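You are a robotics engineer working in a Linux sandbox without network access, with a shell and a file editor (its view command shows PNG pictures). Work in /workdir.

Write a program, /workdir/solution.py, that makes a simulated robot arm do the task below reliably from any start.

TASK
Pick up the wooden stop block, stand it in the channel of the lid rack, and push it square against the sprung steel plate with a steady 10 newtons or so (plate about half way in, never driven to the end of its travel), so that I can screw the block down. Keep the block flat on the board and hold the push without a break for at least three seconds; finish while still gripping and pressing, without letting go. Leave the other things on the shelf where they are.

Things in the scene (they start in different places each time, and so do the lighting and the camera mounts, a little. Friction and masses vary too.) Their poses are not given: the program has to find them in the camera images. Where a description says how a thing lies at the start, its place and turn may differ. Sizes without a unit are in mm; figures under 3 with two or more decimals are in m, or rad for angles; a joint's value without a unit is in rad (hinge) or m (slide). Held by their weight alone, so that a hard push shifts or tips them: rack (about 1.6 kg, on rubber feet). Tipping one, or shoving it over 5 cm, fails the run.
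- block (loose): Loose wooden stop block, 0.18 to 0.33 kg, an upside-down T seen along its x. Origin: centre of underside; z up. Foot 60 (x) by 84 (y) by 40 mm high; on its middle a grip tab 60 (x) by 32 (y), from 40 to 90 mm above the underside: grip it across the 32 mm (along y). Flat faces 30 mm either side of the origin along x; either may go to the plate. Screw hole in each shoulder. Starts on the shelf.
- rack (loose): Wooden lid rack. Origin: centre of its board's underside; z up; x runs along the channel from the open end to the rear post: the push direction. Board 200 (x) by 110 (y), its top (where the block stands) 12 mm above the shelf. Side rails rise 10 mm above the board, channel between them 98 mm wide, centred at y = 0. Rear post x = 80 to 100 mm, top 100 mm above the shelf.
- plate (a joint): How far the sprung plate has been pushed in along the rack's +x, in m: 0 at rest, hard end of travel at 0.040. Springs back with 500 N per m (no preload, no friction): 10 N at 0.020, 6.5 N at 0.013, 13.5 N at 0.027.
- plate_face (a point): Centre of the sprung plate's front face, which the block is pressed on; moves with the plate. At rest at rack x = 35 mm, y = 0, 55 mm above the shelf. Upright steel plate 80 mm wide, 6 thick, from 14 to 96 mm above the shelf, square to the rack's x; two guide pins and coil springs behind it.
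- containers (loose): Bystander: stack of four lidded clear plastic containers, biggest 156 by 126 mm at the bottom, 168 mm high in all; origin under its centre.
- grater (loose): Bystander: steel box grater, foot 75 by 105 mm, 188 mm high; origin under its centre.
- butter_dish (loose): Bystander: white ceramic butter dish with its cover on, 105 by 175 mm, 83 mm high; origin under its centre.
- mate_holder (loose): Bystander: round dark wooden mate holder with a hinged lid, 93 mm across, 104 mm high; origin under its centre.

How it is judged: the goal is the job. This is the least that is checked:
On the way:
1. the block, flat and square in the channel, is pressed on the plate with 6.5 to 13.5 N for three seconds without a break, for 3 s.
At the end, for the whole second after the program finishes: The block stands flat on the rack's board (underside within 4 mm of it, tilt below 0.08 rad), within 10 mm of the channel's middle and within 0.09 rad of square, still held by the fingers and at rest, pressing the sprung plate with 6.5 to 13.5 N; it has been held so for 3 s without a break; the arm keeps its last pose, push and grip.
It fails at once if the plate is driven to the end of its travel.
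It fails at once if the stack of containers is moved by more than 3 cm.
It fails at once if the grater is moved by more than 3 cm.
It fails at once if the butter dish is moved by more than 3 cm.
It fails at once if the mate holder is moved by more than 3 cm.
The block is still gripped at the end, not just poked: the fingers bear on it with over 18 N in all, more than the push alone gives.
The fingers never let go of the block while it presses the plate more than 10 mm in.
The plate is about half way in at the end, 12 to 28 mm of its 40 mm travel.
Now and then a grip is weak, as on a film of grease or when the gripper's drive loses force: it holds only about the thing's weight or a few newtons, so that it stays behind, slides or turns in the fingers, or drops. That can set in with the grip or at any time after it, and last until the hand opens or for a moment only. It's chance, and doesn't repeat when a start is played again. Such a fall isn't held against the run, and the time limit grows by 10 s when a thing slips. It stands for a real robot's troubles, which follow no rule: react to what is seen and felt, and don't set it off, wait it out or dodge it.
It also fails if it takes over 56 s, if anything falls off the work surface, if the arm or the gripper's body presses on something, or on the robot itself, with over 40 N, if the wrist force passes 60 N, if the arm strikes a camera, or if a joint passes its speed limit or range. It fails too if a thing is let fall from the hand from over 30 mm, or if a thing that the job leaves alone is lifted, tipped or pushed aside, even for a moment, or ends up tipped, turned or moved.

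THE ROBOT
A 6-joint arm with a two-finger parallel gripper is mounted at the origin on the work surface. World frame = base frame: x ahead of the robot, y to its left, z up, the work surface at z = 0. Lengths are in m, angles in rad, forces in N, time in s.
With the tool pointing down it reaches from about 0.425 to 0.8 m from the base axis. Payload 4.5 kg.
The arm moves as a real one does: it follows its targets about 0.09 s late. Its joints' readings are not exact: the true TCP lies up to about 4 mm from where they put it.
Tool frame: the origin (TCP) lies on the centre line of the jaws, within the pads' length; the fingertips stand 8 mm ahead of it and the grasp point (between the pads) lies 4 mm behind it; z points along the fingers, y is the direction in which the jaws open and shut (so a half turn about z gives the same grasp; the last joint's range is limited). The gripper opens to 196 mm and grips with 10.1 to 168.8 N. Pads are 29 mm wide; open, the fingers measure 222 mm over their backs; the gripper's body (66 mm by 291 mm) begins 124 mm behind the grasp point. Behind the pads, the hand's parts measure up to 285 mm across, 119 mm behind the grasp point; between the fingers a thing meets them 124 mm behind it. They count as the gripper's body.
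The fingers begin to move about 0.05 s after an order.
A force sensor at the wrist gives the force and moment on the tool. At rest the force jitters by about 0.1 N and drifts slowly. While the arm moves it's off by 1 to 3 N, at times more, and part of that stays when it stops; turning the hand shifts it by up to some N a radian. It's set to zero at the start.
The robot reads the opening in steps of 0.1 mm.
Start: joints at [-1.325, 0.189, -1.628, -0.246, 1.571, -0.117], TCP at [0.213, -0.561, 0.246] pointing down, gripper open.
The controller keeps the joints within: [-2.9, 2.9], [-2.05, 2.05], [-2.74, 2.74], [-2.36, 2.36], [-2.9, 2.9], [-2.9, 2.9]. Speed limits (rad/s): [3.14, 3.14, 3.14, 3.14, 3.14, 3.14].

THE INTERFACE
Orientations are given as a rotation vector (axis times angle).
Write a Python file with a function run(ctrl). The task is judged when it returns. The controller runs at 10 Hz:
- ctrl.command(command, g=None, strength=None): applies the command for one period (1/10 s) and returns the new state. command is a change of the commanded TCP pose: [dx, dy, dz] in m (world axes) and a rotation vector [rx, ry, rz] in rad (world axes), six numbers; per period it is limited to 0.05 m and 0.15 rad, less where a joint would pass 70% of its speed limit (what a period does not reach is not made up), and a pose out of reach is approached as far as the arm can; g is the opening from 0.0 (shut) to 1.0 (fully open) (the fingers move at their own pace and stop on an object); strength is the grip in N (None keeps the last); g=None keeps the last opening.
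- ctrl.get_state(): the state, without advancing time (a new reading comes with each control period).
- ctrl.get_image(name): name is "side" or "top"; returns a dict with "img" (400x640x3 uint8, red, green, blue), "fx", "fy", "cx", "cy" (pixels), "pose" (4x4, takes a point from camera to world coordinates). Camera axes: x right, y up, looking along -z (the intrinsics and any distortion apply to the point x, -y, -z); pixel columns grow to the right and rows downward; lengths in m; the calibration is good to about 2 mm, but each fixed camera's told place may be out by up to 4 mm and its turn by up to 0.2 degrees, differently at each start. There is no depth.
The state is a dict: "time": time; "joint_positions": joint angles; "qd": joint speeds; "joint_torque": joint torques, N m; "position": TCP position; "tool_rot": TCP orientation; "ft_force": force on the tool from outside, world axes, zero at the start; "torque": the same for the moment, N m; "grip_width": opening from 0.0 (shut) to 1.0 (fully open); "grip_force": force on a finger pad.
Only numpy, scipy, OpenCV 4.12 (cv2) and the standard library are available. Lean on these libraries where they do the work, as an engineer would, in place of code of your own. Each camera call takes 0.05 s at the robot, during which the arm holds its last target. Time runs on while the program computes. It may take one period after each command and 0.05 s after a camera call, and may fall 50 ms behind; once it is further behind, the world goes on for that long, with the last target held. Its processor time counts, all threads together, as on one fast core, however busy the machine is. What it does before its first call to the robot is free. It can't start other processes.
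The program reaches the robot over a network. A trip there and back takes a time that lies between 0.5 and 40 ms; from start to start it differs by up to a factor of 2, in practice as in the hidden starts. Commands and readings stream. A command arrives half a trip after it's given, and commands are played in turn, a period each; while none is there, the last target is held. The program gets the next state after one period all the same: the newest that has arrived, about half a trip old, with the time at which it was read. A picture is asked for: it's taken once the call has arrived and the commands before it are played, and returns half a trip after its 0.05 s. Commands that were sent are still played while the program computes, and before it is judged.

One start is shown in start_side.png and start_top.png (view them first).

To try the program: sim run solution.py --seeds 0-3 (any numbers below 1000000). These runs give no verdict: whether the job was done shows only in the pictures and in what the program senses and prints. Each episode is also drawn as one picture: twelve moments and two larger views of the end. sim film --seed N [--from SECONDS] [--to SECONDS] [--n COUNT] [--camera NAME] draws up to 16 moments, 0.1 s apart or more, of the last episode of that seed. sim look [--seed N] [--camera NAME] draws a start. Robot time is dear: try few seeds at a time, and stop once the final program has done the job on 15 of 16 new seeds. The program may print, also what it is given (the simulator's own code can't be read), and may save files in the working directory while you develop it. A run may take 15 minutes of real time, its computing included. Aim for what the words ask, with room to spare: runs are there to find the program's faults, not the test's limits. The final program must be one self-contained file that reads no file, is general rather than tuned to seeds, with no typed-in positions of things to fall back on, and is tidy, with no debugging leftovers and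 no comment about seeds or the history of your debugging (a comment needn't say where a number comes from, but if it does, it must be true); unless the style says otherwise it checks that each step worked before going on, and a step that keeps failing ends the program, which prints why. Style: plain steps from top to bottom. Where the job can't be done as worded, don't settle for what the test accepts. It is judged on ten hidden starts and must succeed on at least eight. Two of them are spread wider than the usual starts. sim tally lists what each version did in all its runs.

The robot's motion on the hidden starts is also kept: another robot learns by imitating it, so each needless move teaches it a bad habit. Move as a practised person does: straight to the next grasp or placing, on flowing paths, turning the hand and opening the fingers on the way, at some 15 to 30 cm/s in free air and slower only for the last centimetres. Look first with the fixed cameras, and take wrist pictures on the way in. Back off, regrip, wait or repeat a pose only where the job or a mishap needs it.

View /workdir/start_side.png

View /workdir/start_top.png

```bash
cd /workdir; ls -la; sim --help; sim run --help; sim look --help; sim film --help; nproc; python3 -V
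```

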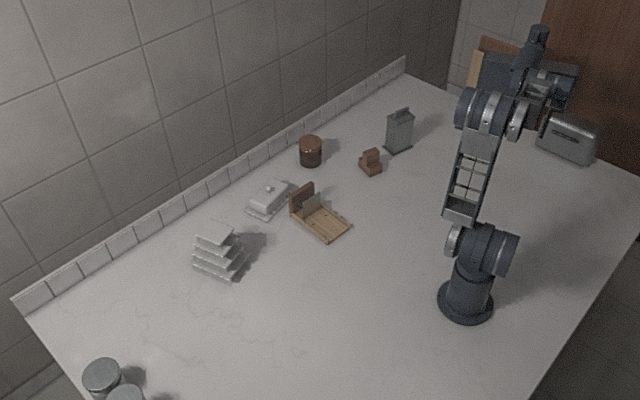

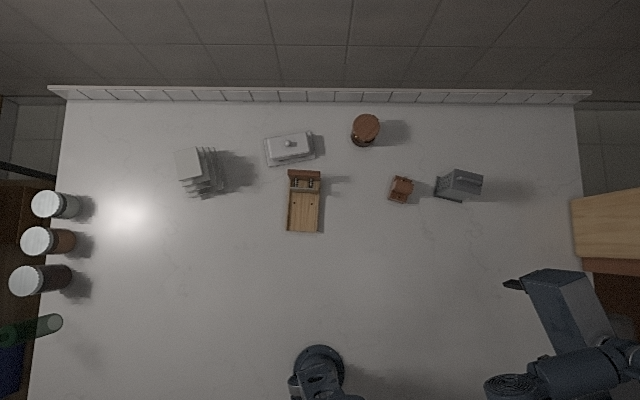

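```text
total 696
drwxr-xr-x  3 agent agent   4096 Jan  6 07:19 .
drwxr-xr-x 23 root  root    4096 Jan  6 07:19 ..
drwxr-xr-x  2 agent agent   4096 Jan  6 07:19 pics
-rw-r--r--  1 agent agent 368912 Jan  1  1970 start_side.png
-rw-r--r--  1 agent agent 326261 Jan  1  1970 start_top.png
usage: sim [-h] {run,look,film,tally} ...

positional arguments:
  {run,look,film,tally}

options:
  -h, --help            show this help message and exit
usage: sim run [-h] [--seeds SEEDS] [--film] program

positional arguments:
  program

options:
  -h, --help     show this help message and exit
  --seeds SEEDS
  --film
usage: sim look [-h] [--seed SEED] [--camera CAMERA]

options:
  -h, --help       show this help message and exit
  --seed SEED
  --camera CAMERA
usage: sim film [-h] [--seed SEED] [--from START] [--to STOP] [--n N]
                [--camera CAMERA]

options:
  -h, --help       show this help message and exit
  --seed SEED
  --from START
  --to STOP
  --n N
  --camera CAMERA
4
Python 3.13.15
```

```bash
cd /workdir; for s in 0 1 2; do sim look --seed $s; done; sim look --seed 3 --camera top; ls -la pics; sim tally; python3 -c "import matplotlib; print(matplotlib.__version__)"; pip list 2>/dev/null
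```

```text
picture: /workdir/pics/look_1.png
picture: /workdir/pics/look_2.png
picture: /workdir/pics/look_3.png
picture: /workdir/pics/look_4.png
total 1428
drwxr-xr-x 2 agent agent   4096 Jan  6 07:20 .
drwxr-xr-x 3 agent agent   4096 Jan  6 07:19 ..
-rw-r--r-- 1 agent agent 368303 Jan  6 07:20 look_1.png
-rw-r--r-- 1 agent agent 378024 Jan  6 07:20 look_2.png
-rw-r--r-- 1 agent agent 368983 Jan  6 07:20 look_3.png
-rw-r--r-- 1 agent agent 329177 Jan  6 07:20 look_4.png
no runs yet
Traceback (most recent call last):
  File "<string>", line 1, in <module>
    import matplotlib; print(matplotlib.__version__)
    ^^^^^^^^^^^^^^^^^
ModuleNotFoundError: No module named 'matplotlib'
```

View /workdir/pics/look_1.png

View /workdir/pics/look_2.png

View /workdir/pics/look_4.png

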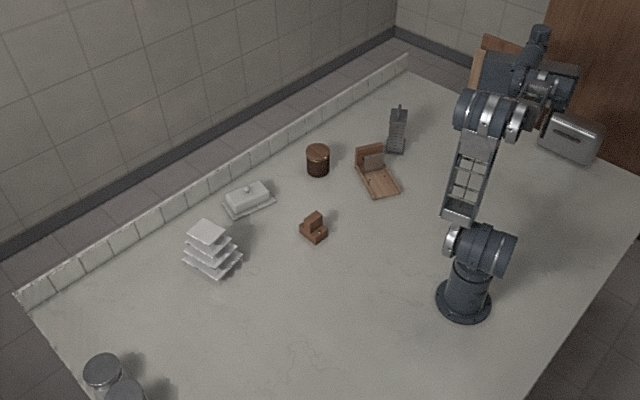

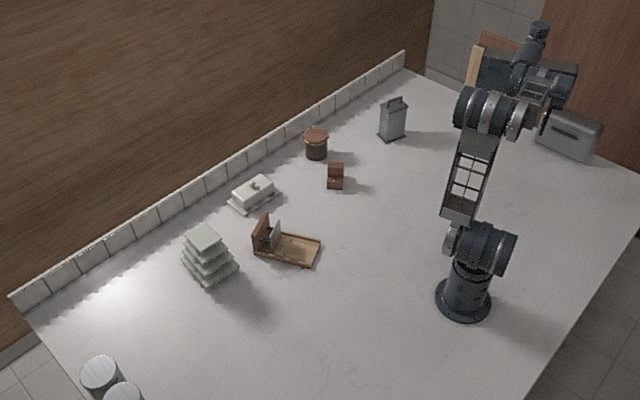

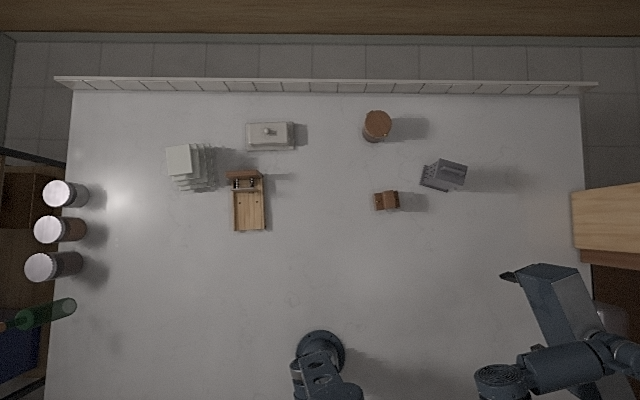

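```bash
cd /workdir; mkdir -p dev data; cat > dev/capture.py <<'E'
import numpy as np, pickle, time, os
def run(ctrl):
    s=ctrl.get_state()
    out={'state':s}
    for n in ('top','side'):
        out[n]=[ctrl.get_image(n) for _ in range(2)]
    k=len([f for f in os.listdir('/workdir/data') if f.startswith('cap')])
    key=abs(hash(out['top'][0]['pose'].tobytes()))%100000 if hasattr(out['top'][0]['pose'],'tobytes') else k
    pickle.dump(out,open(f'/workdir/data/cap_{key}.pkl','wb'))
    print(key, s)
    for n in ('top','side'):
        print({k:v for k,v in out[n][0].items() if k!='img'})
E
time sim run dev/capture.py --seeds 0-1; ls data pics
```

```text
seed 0: ran (1.61 s)
  peaks (forces smoothed over 0.04 s; joint_speed as a share of its limit): {'wrist_N': 0.03, 'joint_speed': 0.0}
  printed:
    48200 {'time': 0.0, 'joint_positions': array([-1.32502311,  0.18926982, -1.62872665, -0.24561376,  1.57079875,
           -0.11706028]), 'qd': array([ 0.00171982, -0.00106235, -0.00367677, -0.001034  , -0.00298356,
           -0.00011621]), 'joint_torque': array([ 2.29238192e-03, -3.73398035e+01,  2.92329161e+01, -8.20619874e+00,
            6.93955806e-03,  1.82669096e-03]), 'position': array([ 0.21283975, -0.56054039,  0.24574053]), 'tool_rot': array([-2.58492128e+00,  1.78358972e+00,  1.86856587e-03]), 'ft_force': array([0., 0., 0.]), 'torque': array([-4.27878660e-05, -6.02038944e-04,  3.64179618e-04]), 'grip_force': 0.0, 'grip_width': 1.0001984732824427}
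    {'fx': 337.40191810744324, 'fy': 337.40191810744324, 'cx': 322.8400799931582, 'cy': 191.63161396829332, 'pose': array([[ 1.24148562e-02,  9.89492981e-01, -1.44046906e-01,
             4.13514497e-01],
           [-9.99922881e-01,  1.23315173e-02, -1.47138812e-03,
            -2.08065397e-03],
           [ 3.20388696e-04,  1.44054064e-01,  9.89569767e-01,
             1.20638129e+00],
           [ 0.00000000e+00,  0.00000000e+00,  0.00000000e+00,
             1.00000000e+00]])}
    {'fx': 519.3855835444137, 'fy': 519.3855835444137, 'cx': 326.15811030218737, 'cy': 193.73399199930395, 'pose': array([[-0.72274975,  0.48562494, -0.49173286, -0.32700472],
           [-0.69109042, -0.51317522,  0.50896485,  0.93913485],
           [-0.00517909,  0.70768609,  0.70650801,  1.36655805],
           [ 0.        ,  0.        ,  0.        ,  1.        ]])}
seed 1: ran (1.58 s)
  peaks (forces smoothed over 0.04 s; joint_speed as a share of its limit): {'wrist_N': 0.03, 'joint_speed': 0.0}
  printed:
    11989 {'time': 0.0, 'joint_positions': array([-1.32499493,  0.18929564, -1.62876594, -0.2456418 ,  1.57080671,
           -0.11698576]), 'qd': array([-0.00064408,  0.00060403, -0.00317259,  0.00024644,  0.00359442,
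            0.00286648]), 'joint_torque': array([ 3.29150872e-03, -3.73458452e+01,  2.92351965e+01, -8.20551450e+00,
            1.20308859e-02,  4.27427837e-03]), 'position': array([ 0.21285624, -0.56052705,  0.24571081]), 'tool_rot': array([-2.58485492e+00,  1.78363236e+00,  1.90410036e-03]), 'ft_force': array([0., 0., 0.]), 'torque': array([0.00697797, 0.00465171, 0.00262938]), 'grip_force': 0.0, 'grip_width': 1.0001984732824427}
    {'fx': 337.40191810744324, 'fy': 337.40191810744324, 'cx': 322.8400799931582, 'cy': 191.63161396829332, 'pose': array([[ 0.01411817,  0.98882137, -0.14843509,  0.41534761],
           [-0.99951987,  0.0180512 ,  0.02518286,  0.01784035],
           [ 0.02758078,  0.14800829,  0.98860146,  1.189857  ],
           [ 0.        ,  0.        ,  0.        ,  1.        ]])}
    {'fx': 519.3855835444137, 'fy': 519.3855835444137, 'cx': 326.15811030218737, 'cy': 193.73399199930395, 'pose': array([[-0.73074085,  0.48261738, -0.48280252, -0.31058233],
           [-0.68264999, -0.51931019,  0.51410692,  0.93677757],
           [-0.00260733,  0.70526406,  0.70893992,  1.36214021],
           [ 0.        ,  0.        ,  0.        ,  1.        ]])}
2 run
data:
cap_11989.pkl
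cap_48200.pkl

pics:
look_1.png
look_2.png
look_3.png
look_4.png

real	0m2.397s
user	0m0.018s
sys	0m0.011s
```

```bash
cd /workdir; rm data/*; cat > dev/capture.py <<'E'
import numpy as np, pickle, time, os
def run(ctrl):
    out={'state':ctrl.get_state()}
    for n in ('top','side'):
        out[n]=[ctrl.get_image(n)]
    key=int(abs(out['top'][0]['pose'][0,3])*1e9)%100000
    pickle.dump(out,open(f'/workdir/data/cap_{key}.pkl','wb'))
    print('KEY',key)
E
sim run dev/capture.py --seeds 0-15 > dev/cap.log; python3 - <<'E'
import re,os
t=open('/workdir/dev/cap.log').read()
for s,k in re.findall(r'seed (\d+):.*?KEY (\d+)',t,re.S): os.rename(f'/workdir/data/cap_{k}.pkl',f'/workdir/data/s{s}.pkl')
import pickle,cv2,numpy as np
for cam,(x0,x1,y0,y1) in (('top',(140,520,80,290)),('side',(140,480,70,310))):
    ims=[pickle.load(open(f'/workdir/data/s{s}.pkl','rb'))[cam][0]['img'][y0:y1,x0:x1,::-1] for s in range(16)]
    cv2.imwrite(f'/workdir/pics/all_{cam}.png',np.vstack([np.hstack(ims[i*4:i*4+4]) for i in range(4)]))
E
ls data
```

View /workdir/pics/all_top.png

View /workdir/pics/all_side.png

```text
s0.pkl
s1.pkl
s10.pkl
s11.pkl
s12.pkl
s13.pkl
s14.pkl
s15.pkl
s2.pkl
s3.pkl
s4.pkl
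s5.pkl
s6.pkl
s7.pkl
s8.pkl
s9.pkl
```

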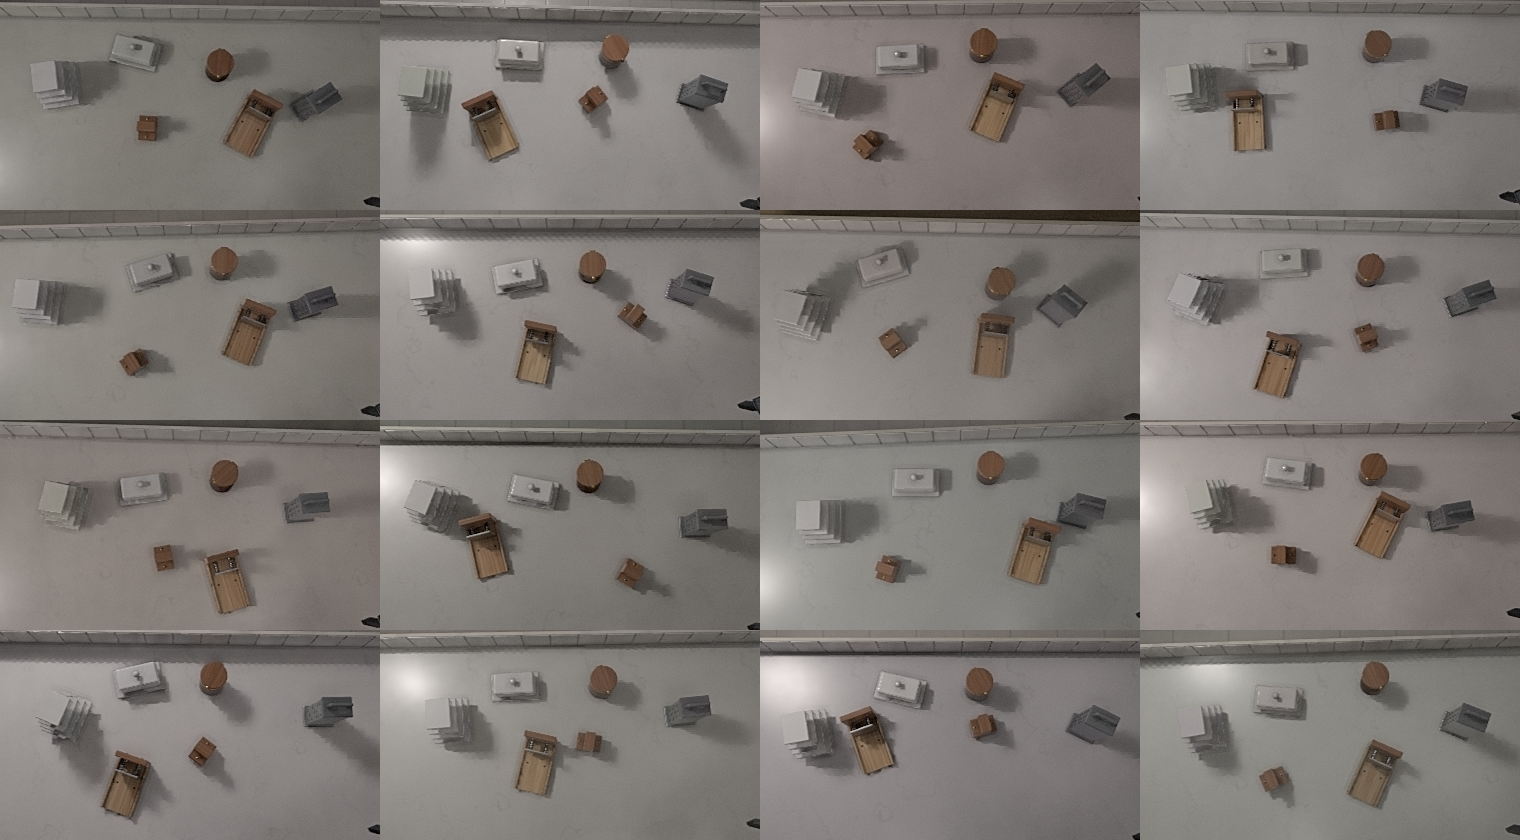

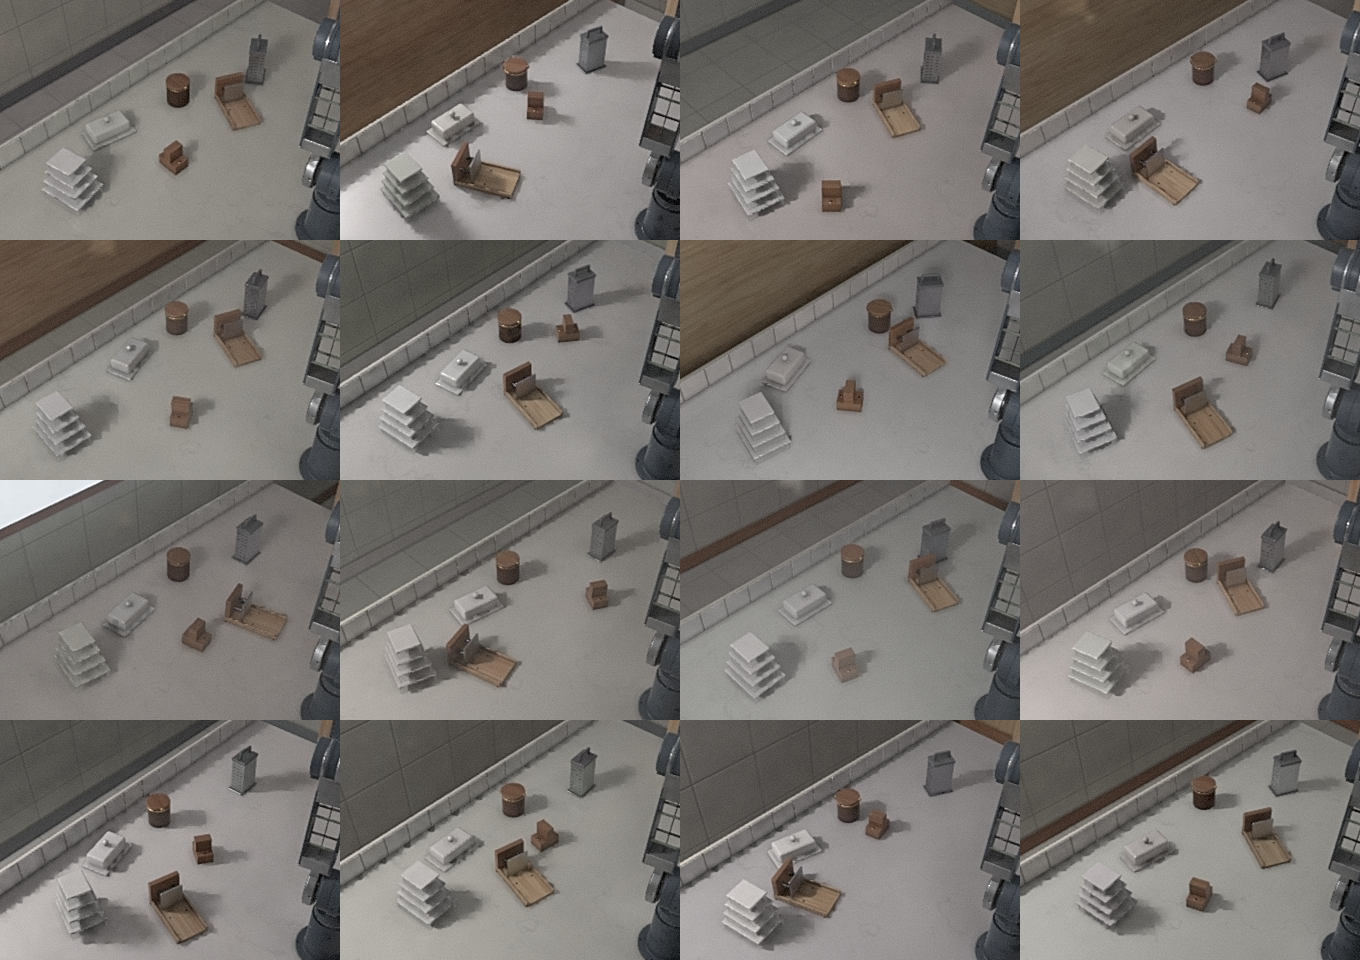

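```bash
cd /workdir; python3 - <<'E'
import pickle,cv2,numpy as np
rows=[]
for s,bt,bs in ((0,(270,160),(300,135)),(13,(280,185),(290,185))):
    d=pickle.load(open(f'data/s{s}.pkl','rb'))
    a=d['top'][0]['img'][bt[1]-20:bt[1]+90,bt[0]:bt[0]+160,::-1]
    b=d['side'][0]['img'][bs[1]:bs[1]+110,bs[0]:bs[0]+160,::-1]
    rows.append(np.hstack([a,b]))
im=cv2.resize(np.vstack(rows),None,fx=5,fy=5,interpolation=cv2.INTER_CUBIC)
cv2.imwrite('pics/z.png',cv2.convertScaleAbs(im,alpha=1.5))
rows=[]
for cam,(x0,x1,y0,y1) in (('top',(140,520,80,290)),('side',(140,520,80,290))):
  r=[]
  for s in (1,8,10,14):
    im=pickle.load(open(f'data/s{s}.pkl','rb'))[cam][0]['img'][y0:y1,x0:x1].astype(np.float32)
    c=(im[...,0]-im[...,2])/(im.sum(2)+20)
    r.append(np.clip((c-np.median(c))*1000+30,0,255))
  rows.append(np.hstack(r))
cv2.imwrite('pics/z2.png',np.vstack(rows).astype(np.uint8))
E
```

View /workdir/pics/z.png

View /workdir/pics/z2.png

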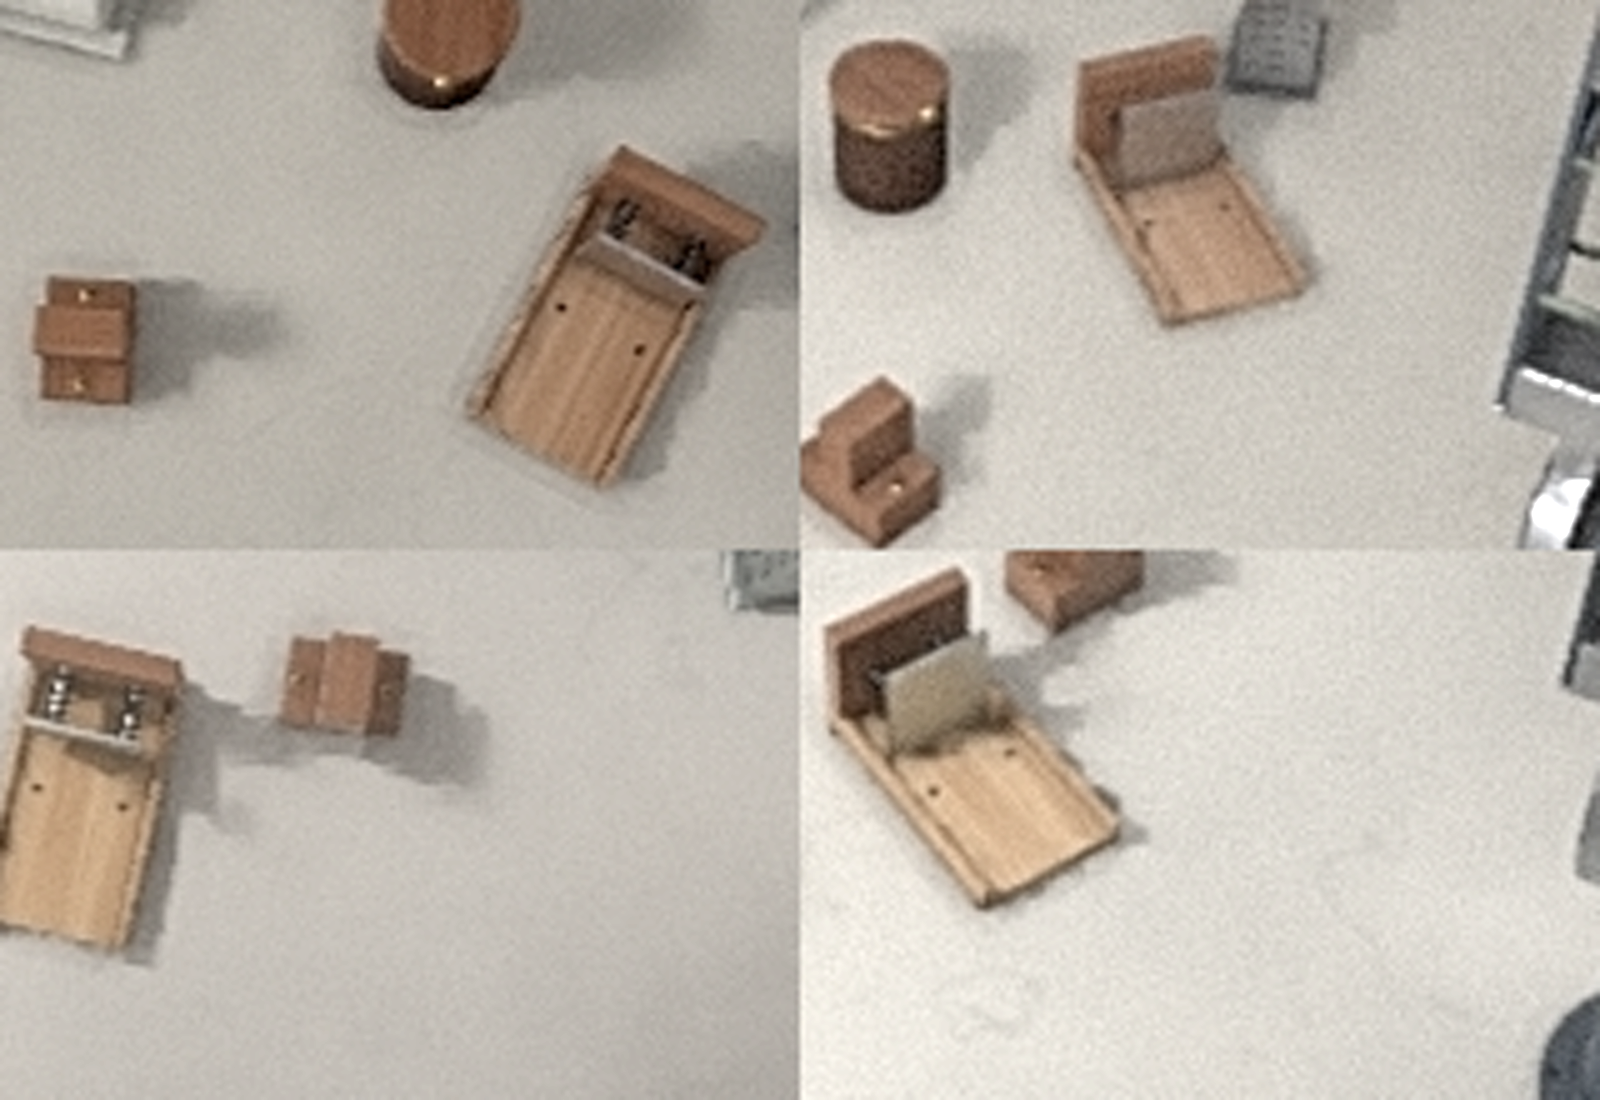

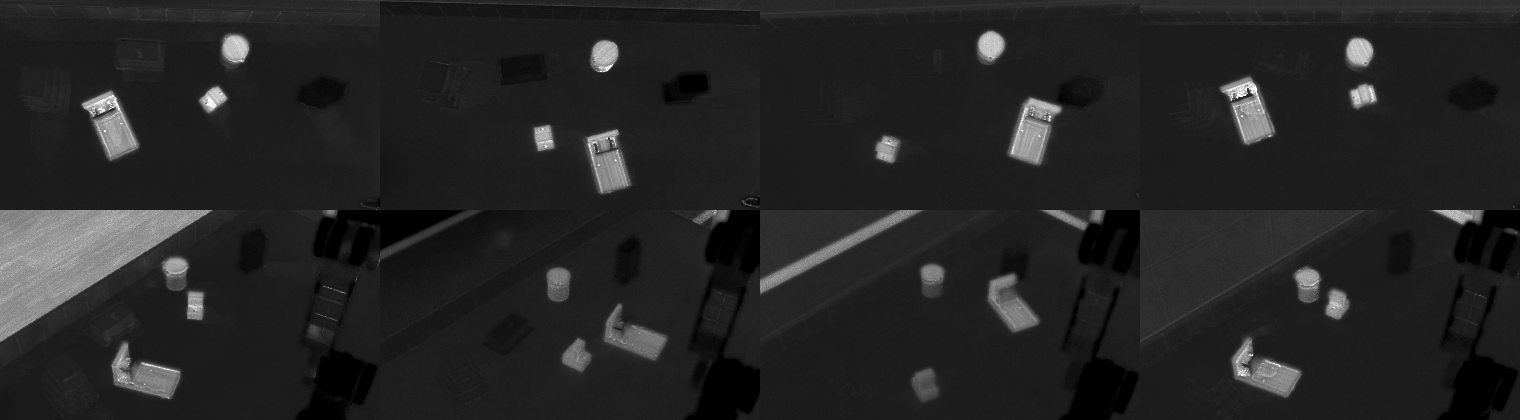

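```bash
cd /workdir; cat > dev/vis.py <<'E'
import cv2
import numpy as np
from scipy.optimize import least_squares
from scipy.spatial.transform import Rotation

cv2.setNumThreads(1)
BLOCK = np.array([[[-30, -42, 0], [30, 42, 40]], [[-30, -16, 40], [30, 16, 90]]]) / 1000
RACK = np.array([[[-100, -55, 0], [100, 55, 12]], [[-100, -55, 12], [80, -49, 22]], [[-100, 49, 12], [80, 55, 22]],
                 [[80, -55, 12], [100, 55, 100]], [[35, -40, 14], [41, 40, 96]]]) / 1000
CORNERS = np.array([[i, j, k] for i in (0, 1) for j in (0, 1) for k in (0, 1)])
FACES = {(0, 0): [0, 1, 3, 2], (0, 1): [4, 5, 7, 6], (1, 0): [0, 1, 5, 4],
         (1, 1): [2, 3, 7, 6], (2, 0): [0, 2, 6, 4], (2, 1): [1, 3, 7, 5]}
FINE = 4

def pose(p, yaw=0., tilt=(0, 0)):
    T = np.eye(4); T[:3, :3] = Rotation.from_euler('ZYX', [yaw, *tilt]).as_matrix(); T[:3, 3] = p
    return T
def apply(T, p): return p @ T[:3, :3].T + T[:3, 3]
def corners(boxes): return boxes[:, CORNERS, [0, 1, 2]]

class View:
    def __init__(s, shot):
        s.eye = shot['pose'][:3, 3]; s.inv = np.linalg.inv(shot['pose'])
        s.f = np.array([shot['fx'], -shot['fy']]); s.c = np.array([shot['cx'], shot['cy']])
        s.rgb = shot['img'].astype(np.float32)
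        g = np.stack(np.meshgrid(np.linspace(.35, .8, 20), np.linspace(-.4, .4, 30), [0.]), -1).reshape(-1, 3)
        u = s.project(g).round().astype(int)
        s.rgb /= np.median(s.rgb[u[:, 1], u[:, 0]], 0)
        s.grey = s.rgb @ np.float32([.3, .59, .11])
        s.warm = s.rgb[..., 0] - s.rgb[..., 2]
        s.wood = cv2.GaussianBlur(s.warm / (s.grey + .15), (0, 0), .7)
    def project(s, p):
        q = apply(s.inv, p)
        return s.c + s.f * q[..., :2] / -q[..., 2:]
    def window(s, boxes, T, m):
        u = s.project(apply(T, corners(boxes))).reshape(-1, 2)
        lo = np.maximum(u.min(0) - m, 0).astype(int); hi = np.minimum(u.max(0) + m + 1, s.grey.shape[::-1]).astype(int)
        return lo, hi
    def draw(s, boxes, T, lo, hi, fine):
        ids = np.zeros((hi - lo)[::-1] * fine, np.uint8)
        eye = (s.eye - T[:3, 3]) @ T[:3, :3]
        u = (((s.project(apply(T, corners(boxes))) - lo + .5) * fine - .5) * 16).round().astype(np.int32)
        order = sorted(range(len(boxes)), key=lambda i: (boxes[i, 1, 2] > .03, boxes[i,0,2]>0, -np.linalg.norm(boxes[i].mean(0) - eye)))
        for i in order:
            for ax in range(3):
                for side in (0, 1):
                    if (eye[ax] > boxes[i, side, ax]) == bool(side):
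                        cv2.fillConvexPoly(ids, u[i, FACES[ax, side]], 1 + 3 * i + ax, shift=4)
        return ids
    def cover(s, boxes, T, lo, hi):
        ids = s.draw(boxes, T, lo, hi, FINE)
        w, h = hi - lo; n = 1 + 3 * len(boxes)
        cell = (np.arange(h * FINE)[:, None] // FINE * w + np.arange(w * FINE) // FINE) * n
        return np.bincount((cell + ids).ravel(), minlength=w * h * n).reshape(h, w, n).astype(np.float32) / FINE ** 2

def resid(v, boxes, T, lo, hi, sc=1.2, sl=.6, wl=.3, show=False):
    C = v.cover(boxes, T, lo, hi); out = []; ims=[]
    for im, sg, w in ((v.warm, sc, 1), (v.grey, sl, wl)):
        A = cv2.GaussianBlur(C, (0, 0), sg).reshape(-1, C.shape[2]); b = im[lo[1]:hi[1], lo[0]:hi[0]].ravel()
        m = A @ np.linalg.solve(A.T @ A + .01 * np.eye(A.shape[1]), A.T @ b)
        out.append(w * (m - b)); ims.append((b.reshape(C.shape[:2]), m.reshape(C.shape[:2])))
    return ims if show else np.concatenate(out)

def fit(views, boxes, x0, z=0., **k):
    mk = lambda x: pose([x0[0] + x[0] / 1000, x0[1] + x[1] / 1000, z], x0[2] + x[2] / 60)
    wins = [v.window(boxes, mk(np.zeros(3)), 5) for v in views]
    f = lambda x: np.concatenate([resid(v, boxes, mk(x), *w, **k) for v, w in zip(views, wins)])
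    jac = lambda x: np.stack([(f(x + d) - f(x - d)) / 1.6 for d in np.eye(3) * .8], 1)
    r = least_squares(f, np.zeros(3), jac, loss='soft_l1', f_scale=.03, x_scale=4, max_nfev=12, ftol=1e-3)
    return x0 + r.x / [1000, 1000, 60], r.cost
E
cat > dev/t1.py <<'E'
import sys,pickle,time; sys.path.insert(0,'dev')
from vis import *
np.set_printoptions(precision=3,suppress=True,linewidth=200)
def back(v,u,z):
    P=np.linalg.inv(v.inv); d=P[:3,:3]@np.r_[(u-v.c)/v.f,-1]; return v.eye+d*(z-v.eye[2])/d[2]
tiles=[];res={}
for s in range(16):
    d=pickle.load(open(f'data/s{s}.pkl','rb')); V=[View(d[n][0]) for n in ('top','side')]
    t=V[0]; m=(t.wood>.22).astype(np.uint8); m[:,:130]=0;m[:,520:]=0;m[:95]=0;m[300:]=0
    n,l,st,c=cv2.connectedComponentsWithStats(m); o=np.argsort(-st[1:,4])[:3]+1
    p=back(t,c[o[0]],.02); ys,xs=np.nonzero(l==o[0]); e=np.linalg.eigh(np.cov(xs,ys))[1][:,1]; e=e*-np.sign(e[1])
    t0=time.process_time()
    r,_=fit(V,RACK,np.array([p[0],p[1],np.arctan2(-e[0],-e[1])])); r,_=fit(V,RACK,r); t1=time.process_time()
    p=back(t,c[o[2]],.045)
    b=min((fit(V,BLOCK,np.array([p[0],p[1],a])) for a in np.arange(4)*np.pi/4),key=lambda q:q[1])[0]
    rt,rs=[fit([v],RACK,r)[0] for v in V]; bt,bs=[fit([v],BLOCK,b)[0] for v in V]
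    print(s,st[o,4],r,b,'rack t-s',(rt-rs)*[1e3,1e3,57],'blk t-s',(bt-bs)*[1e3,1e3,57],'%.2f'%(t1-t0), np.percentile(t.wood[l==o[2]],50).round(2))
    res[s]=(rt,rs,bt,bs)
    if s in (0,1,10,14):
        row=[]
        for v,B,x in ((V[0],RACK,rt),(V[1],RACK,rs),(V[0],BLOCK,bt),(V[1],BLOCK,bs)):
            T=pose([x[0],x[1],0],x[2]); (a,b_),(c_,d_)=resid(v,B,T,*v.window(B,T,5),show=True)
            row.append(cv2.resize(np.vstack([np.hstack([a,b_])*400+30,np.hstack([c_,d_])*200]),(400,300),interpolation=cv2.INTER_NEAREST))
        tiles.append(np.hstack(row))
cv2.imwrite('pics/z.png',np.clip(np.vstack(tiles),0,255).astype(np.uint8)); pickle.dump(res,open('data/res.pk','wb'))
E
OPENBLAS_NUM_THREADS=1 python3 dev/t1.py
```

View /workdir/pics/z.png

```text
0 [1720  684  432] [ 0.541 -0.24  -0.472] [0.523 0.124 1.538] rack t-s [  5.765 -10.151  -0.014] blk t-s [ 6.718 -5.628 -1.467] 0.25 0.38
1 [1768  587  404] [0.532 0.233 0.436] [ 0.635 -0.118  0.68 ] rack t-s [ 3.256 -0.802 -1.706] blk t-s [-0.408  4.72  -1.566] 0.22 0.4
2 [1721  626  496] [ 0.588 -0.159 -0.386] [0.465 0.285 0.778] rack t-s [-5.096 -1.277 -0.022] blk t-s [-2.247 -0.327  1.649] 0.23 0.37
3 [1674  560  387] [0.528 0.265 0.098] [ 0.537 -0.229  0.111] rack t-s [-2.261 -4.294 -1.138] blk t-s [-1.948 -1.423  1.311] 0.15 0.37
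4 [1647  556  394] [ 0.554 -0.238 -0.408] [0.465 0.163 0.526] rack t-s [ 1.385 -5.039 -0.234] blk t-s [ 3.834 -2.278  2.113] 0.19 0.37
5 [1436  591  372] [ 0.469  0.086 -0.191] [ 0.602 -0.257 -0.658] rack t-s [-2.688 -3.386 -1.551] blk t-s [-5.309 -0.749 -1.681] 0.15 0.34
6 [1509  572  395] [ 0.52  -0.178 -0.116] [0.527 0.163 2.213] rack t-s [-2.967 -4.981  0.602] blk t-s [-3.464 -0.941  0.432] 0.12 0.31
7 [1743  577  396] [ 0.434  0.172 -0.265] [ 0.54  -0.131  1.945] rack t-s [-1.532 -4.431 -0.78 ] blk t-s [-3.289 -4.649  0.239] 0.11 0.36
8 [1477  629  375] [ 0.411 -0.159  0.303] [0.489 0.067 1.786] rack t-s [ 1.536 -0.641 -0.073] blk t-s [ 0.726  2.674 -1.898] 0.18 0.36
9 [1708  676  425] [0.54  0.286 0.303] [ 0.461 -0.218  1.047] rack t-s [ 13.927 -13.268  -0.971] blk t-s [  8.141 -13.165  -1.499] 0.23 0.39
10 [1784  581  383] [ 0.505 -0.283 -0.334] [0.464 0.224 1.249] rack t-s [-6.017 -6.345  0.404] blk t-s [-3.973 -6.238 -0.751] 0.18 0.33
11 [1702  581  402] [ 0.582 -0.188 -0.448] [ 0.482  0.161 -0.013] rack t-s [-14.127  -2.745  -1.28 ] blk t-s [-9.796 -3.022  0.8  ] 0.18 0.39
12 [1601  604  418] [ 0.423  0.209 -0.309] [ 0.541 -0.055  0.946] rack t-s [-2.41  -0.637 -1.222] blk t-s [-5.124  1.101 -1.225] 0.17 0.41
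13 [1347  543  320] [ 0.496  0.108 -0.232] [ 0.565 -0.078  2.925] rack t-s [ 8.266 -1.77  -0.876] blk t-s [12.166  0.105  2.539] 0.16 0.3
14 [1714  586  404] [0.6   0.278 0.375] [ 0.657 -0.12   0.231] rack t-s [-1.593 -1.03  -0.642] blk t-s [-3.984  2.338  0.872] 0.17 0.37
15 [868 580 307] [ 0.478 -0.175 -0.435] [0.471 0.176 0.423] rack t-s [ 0.873 -3.212 -0.115] blk t-s [ 3.907 -1.391  0.918] 0.26 0.27
```

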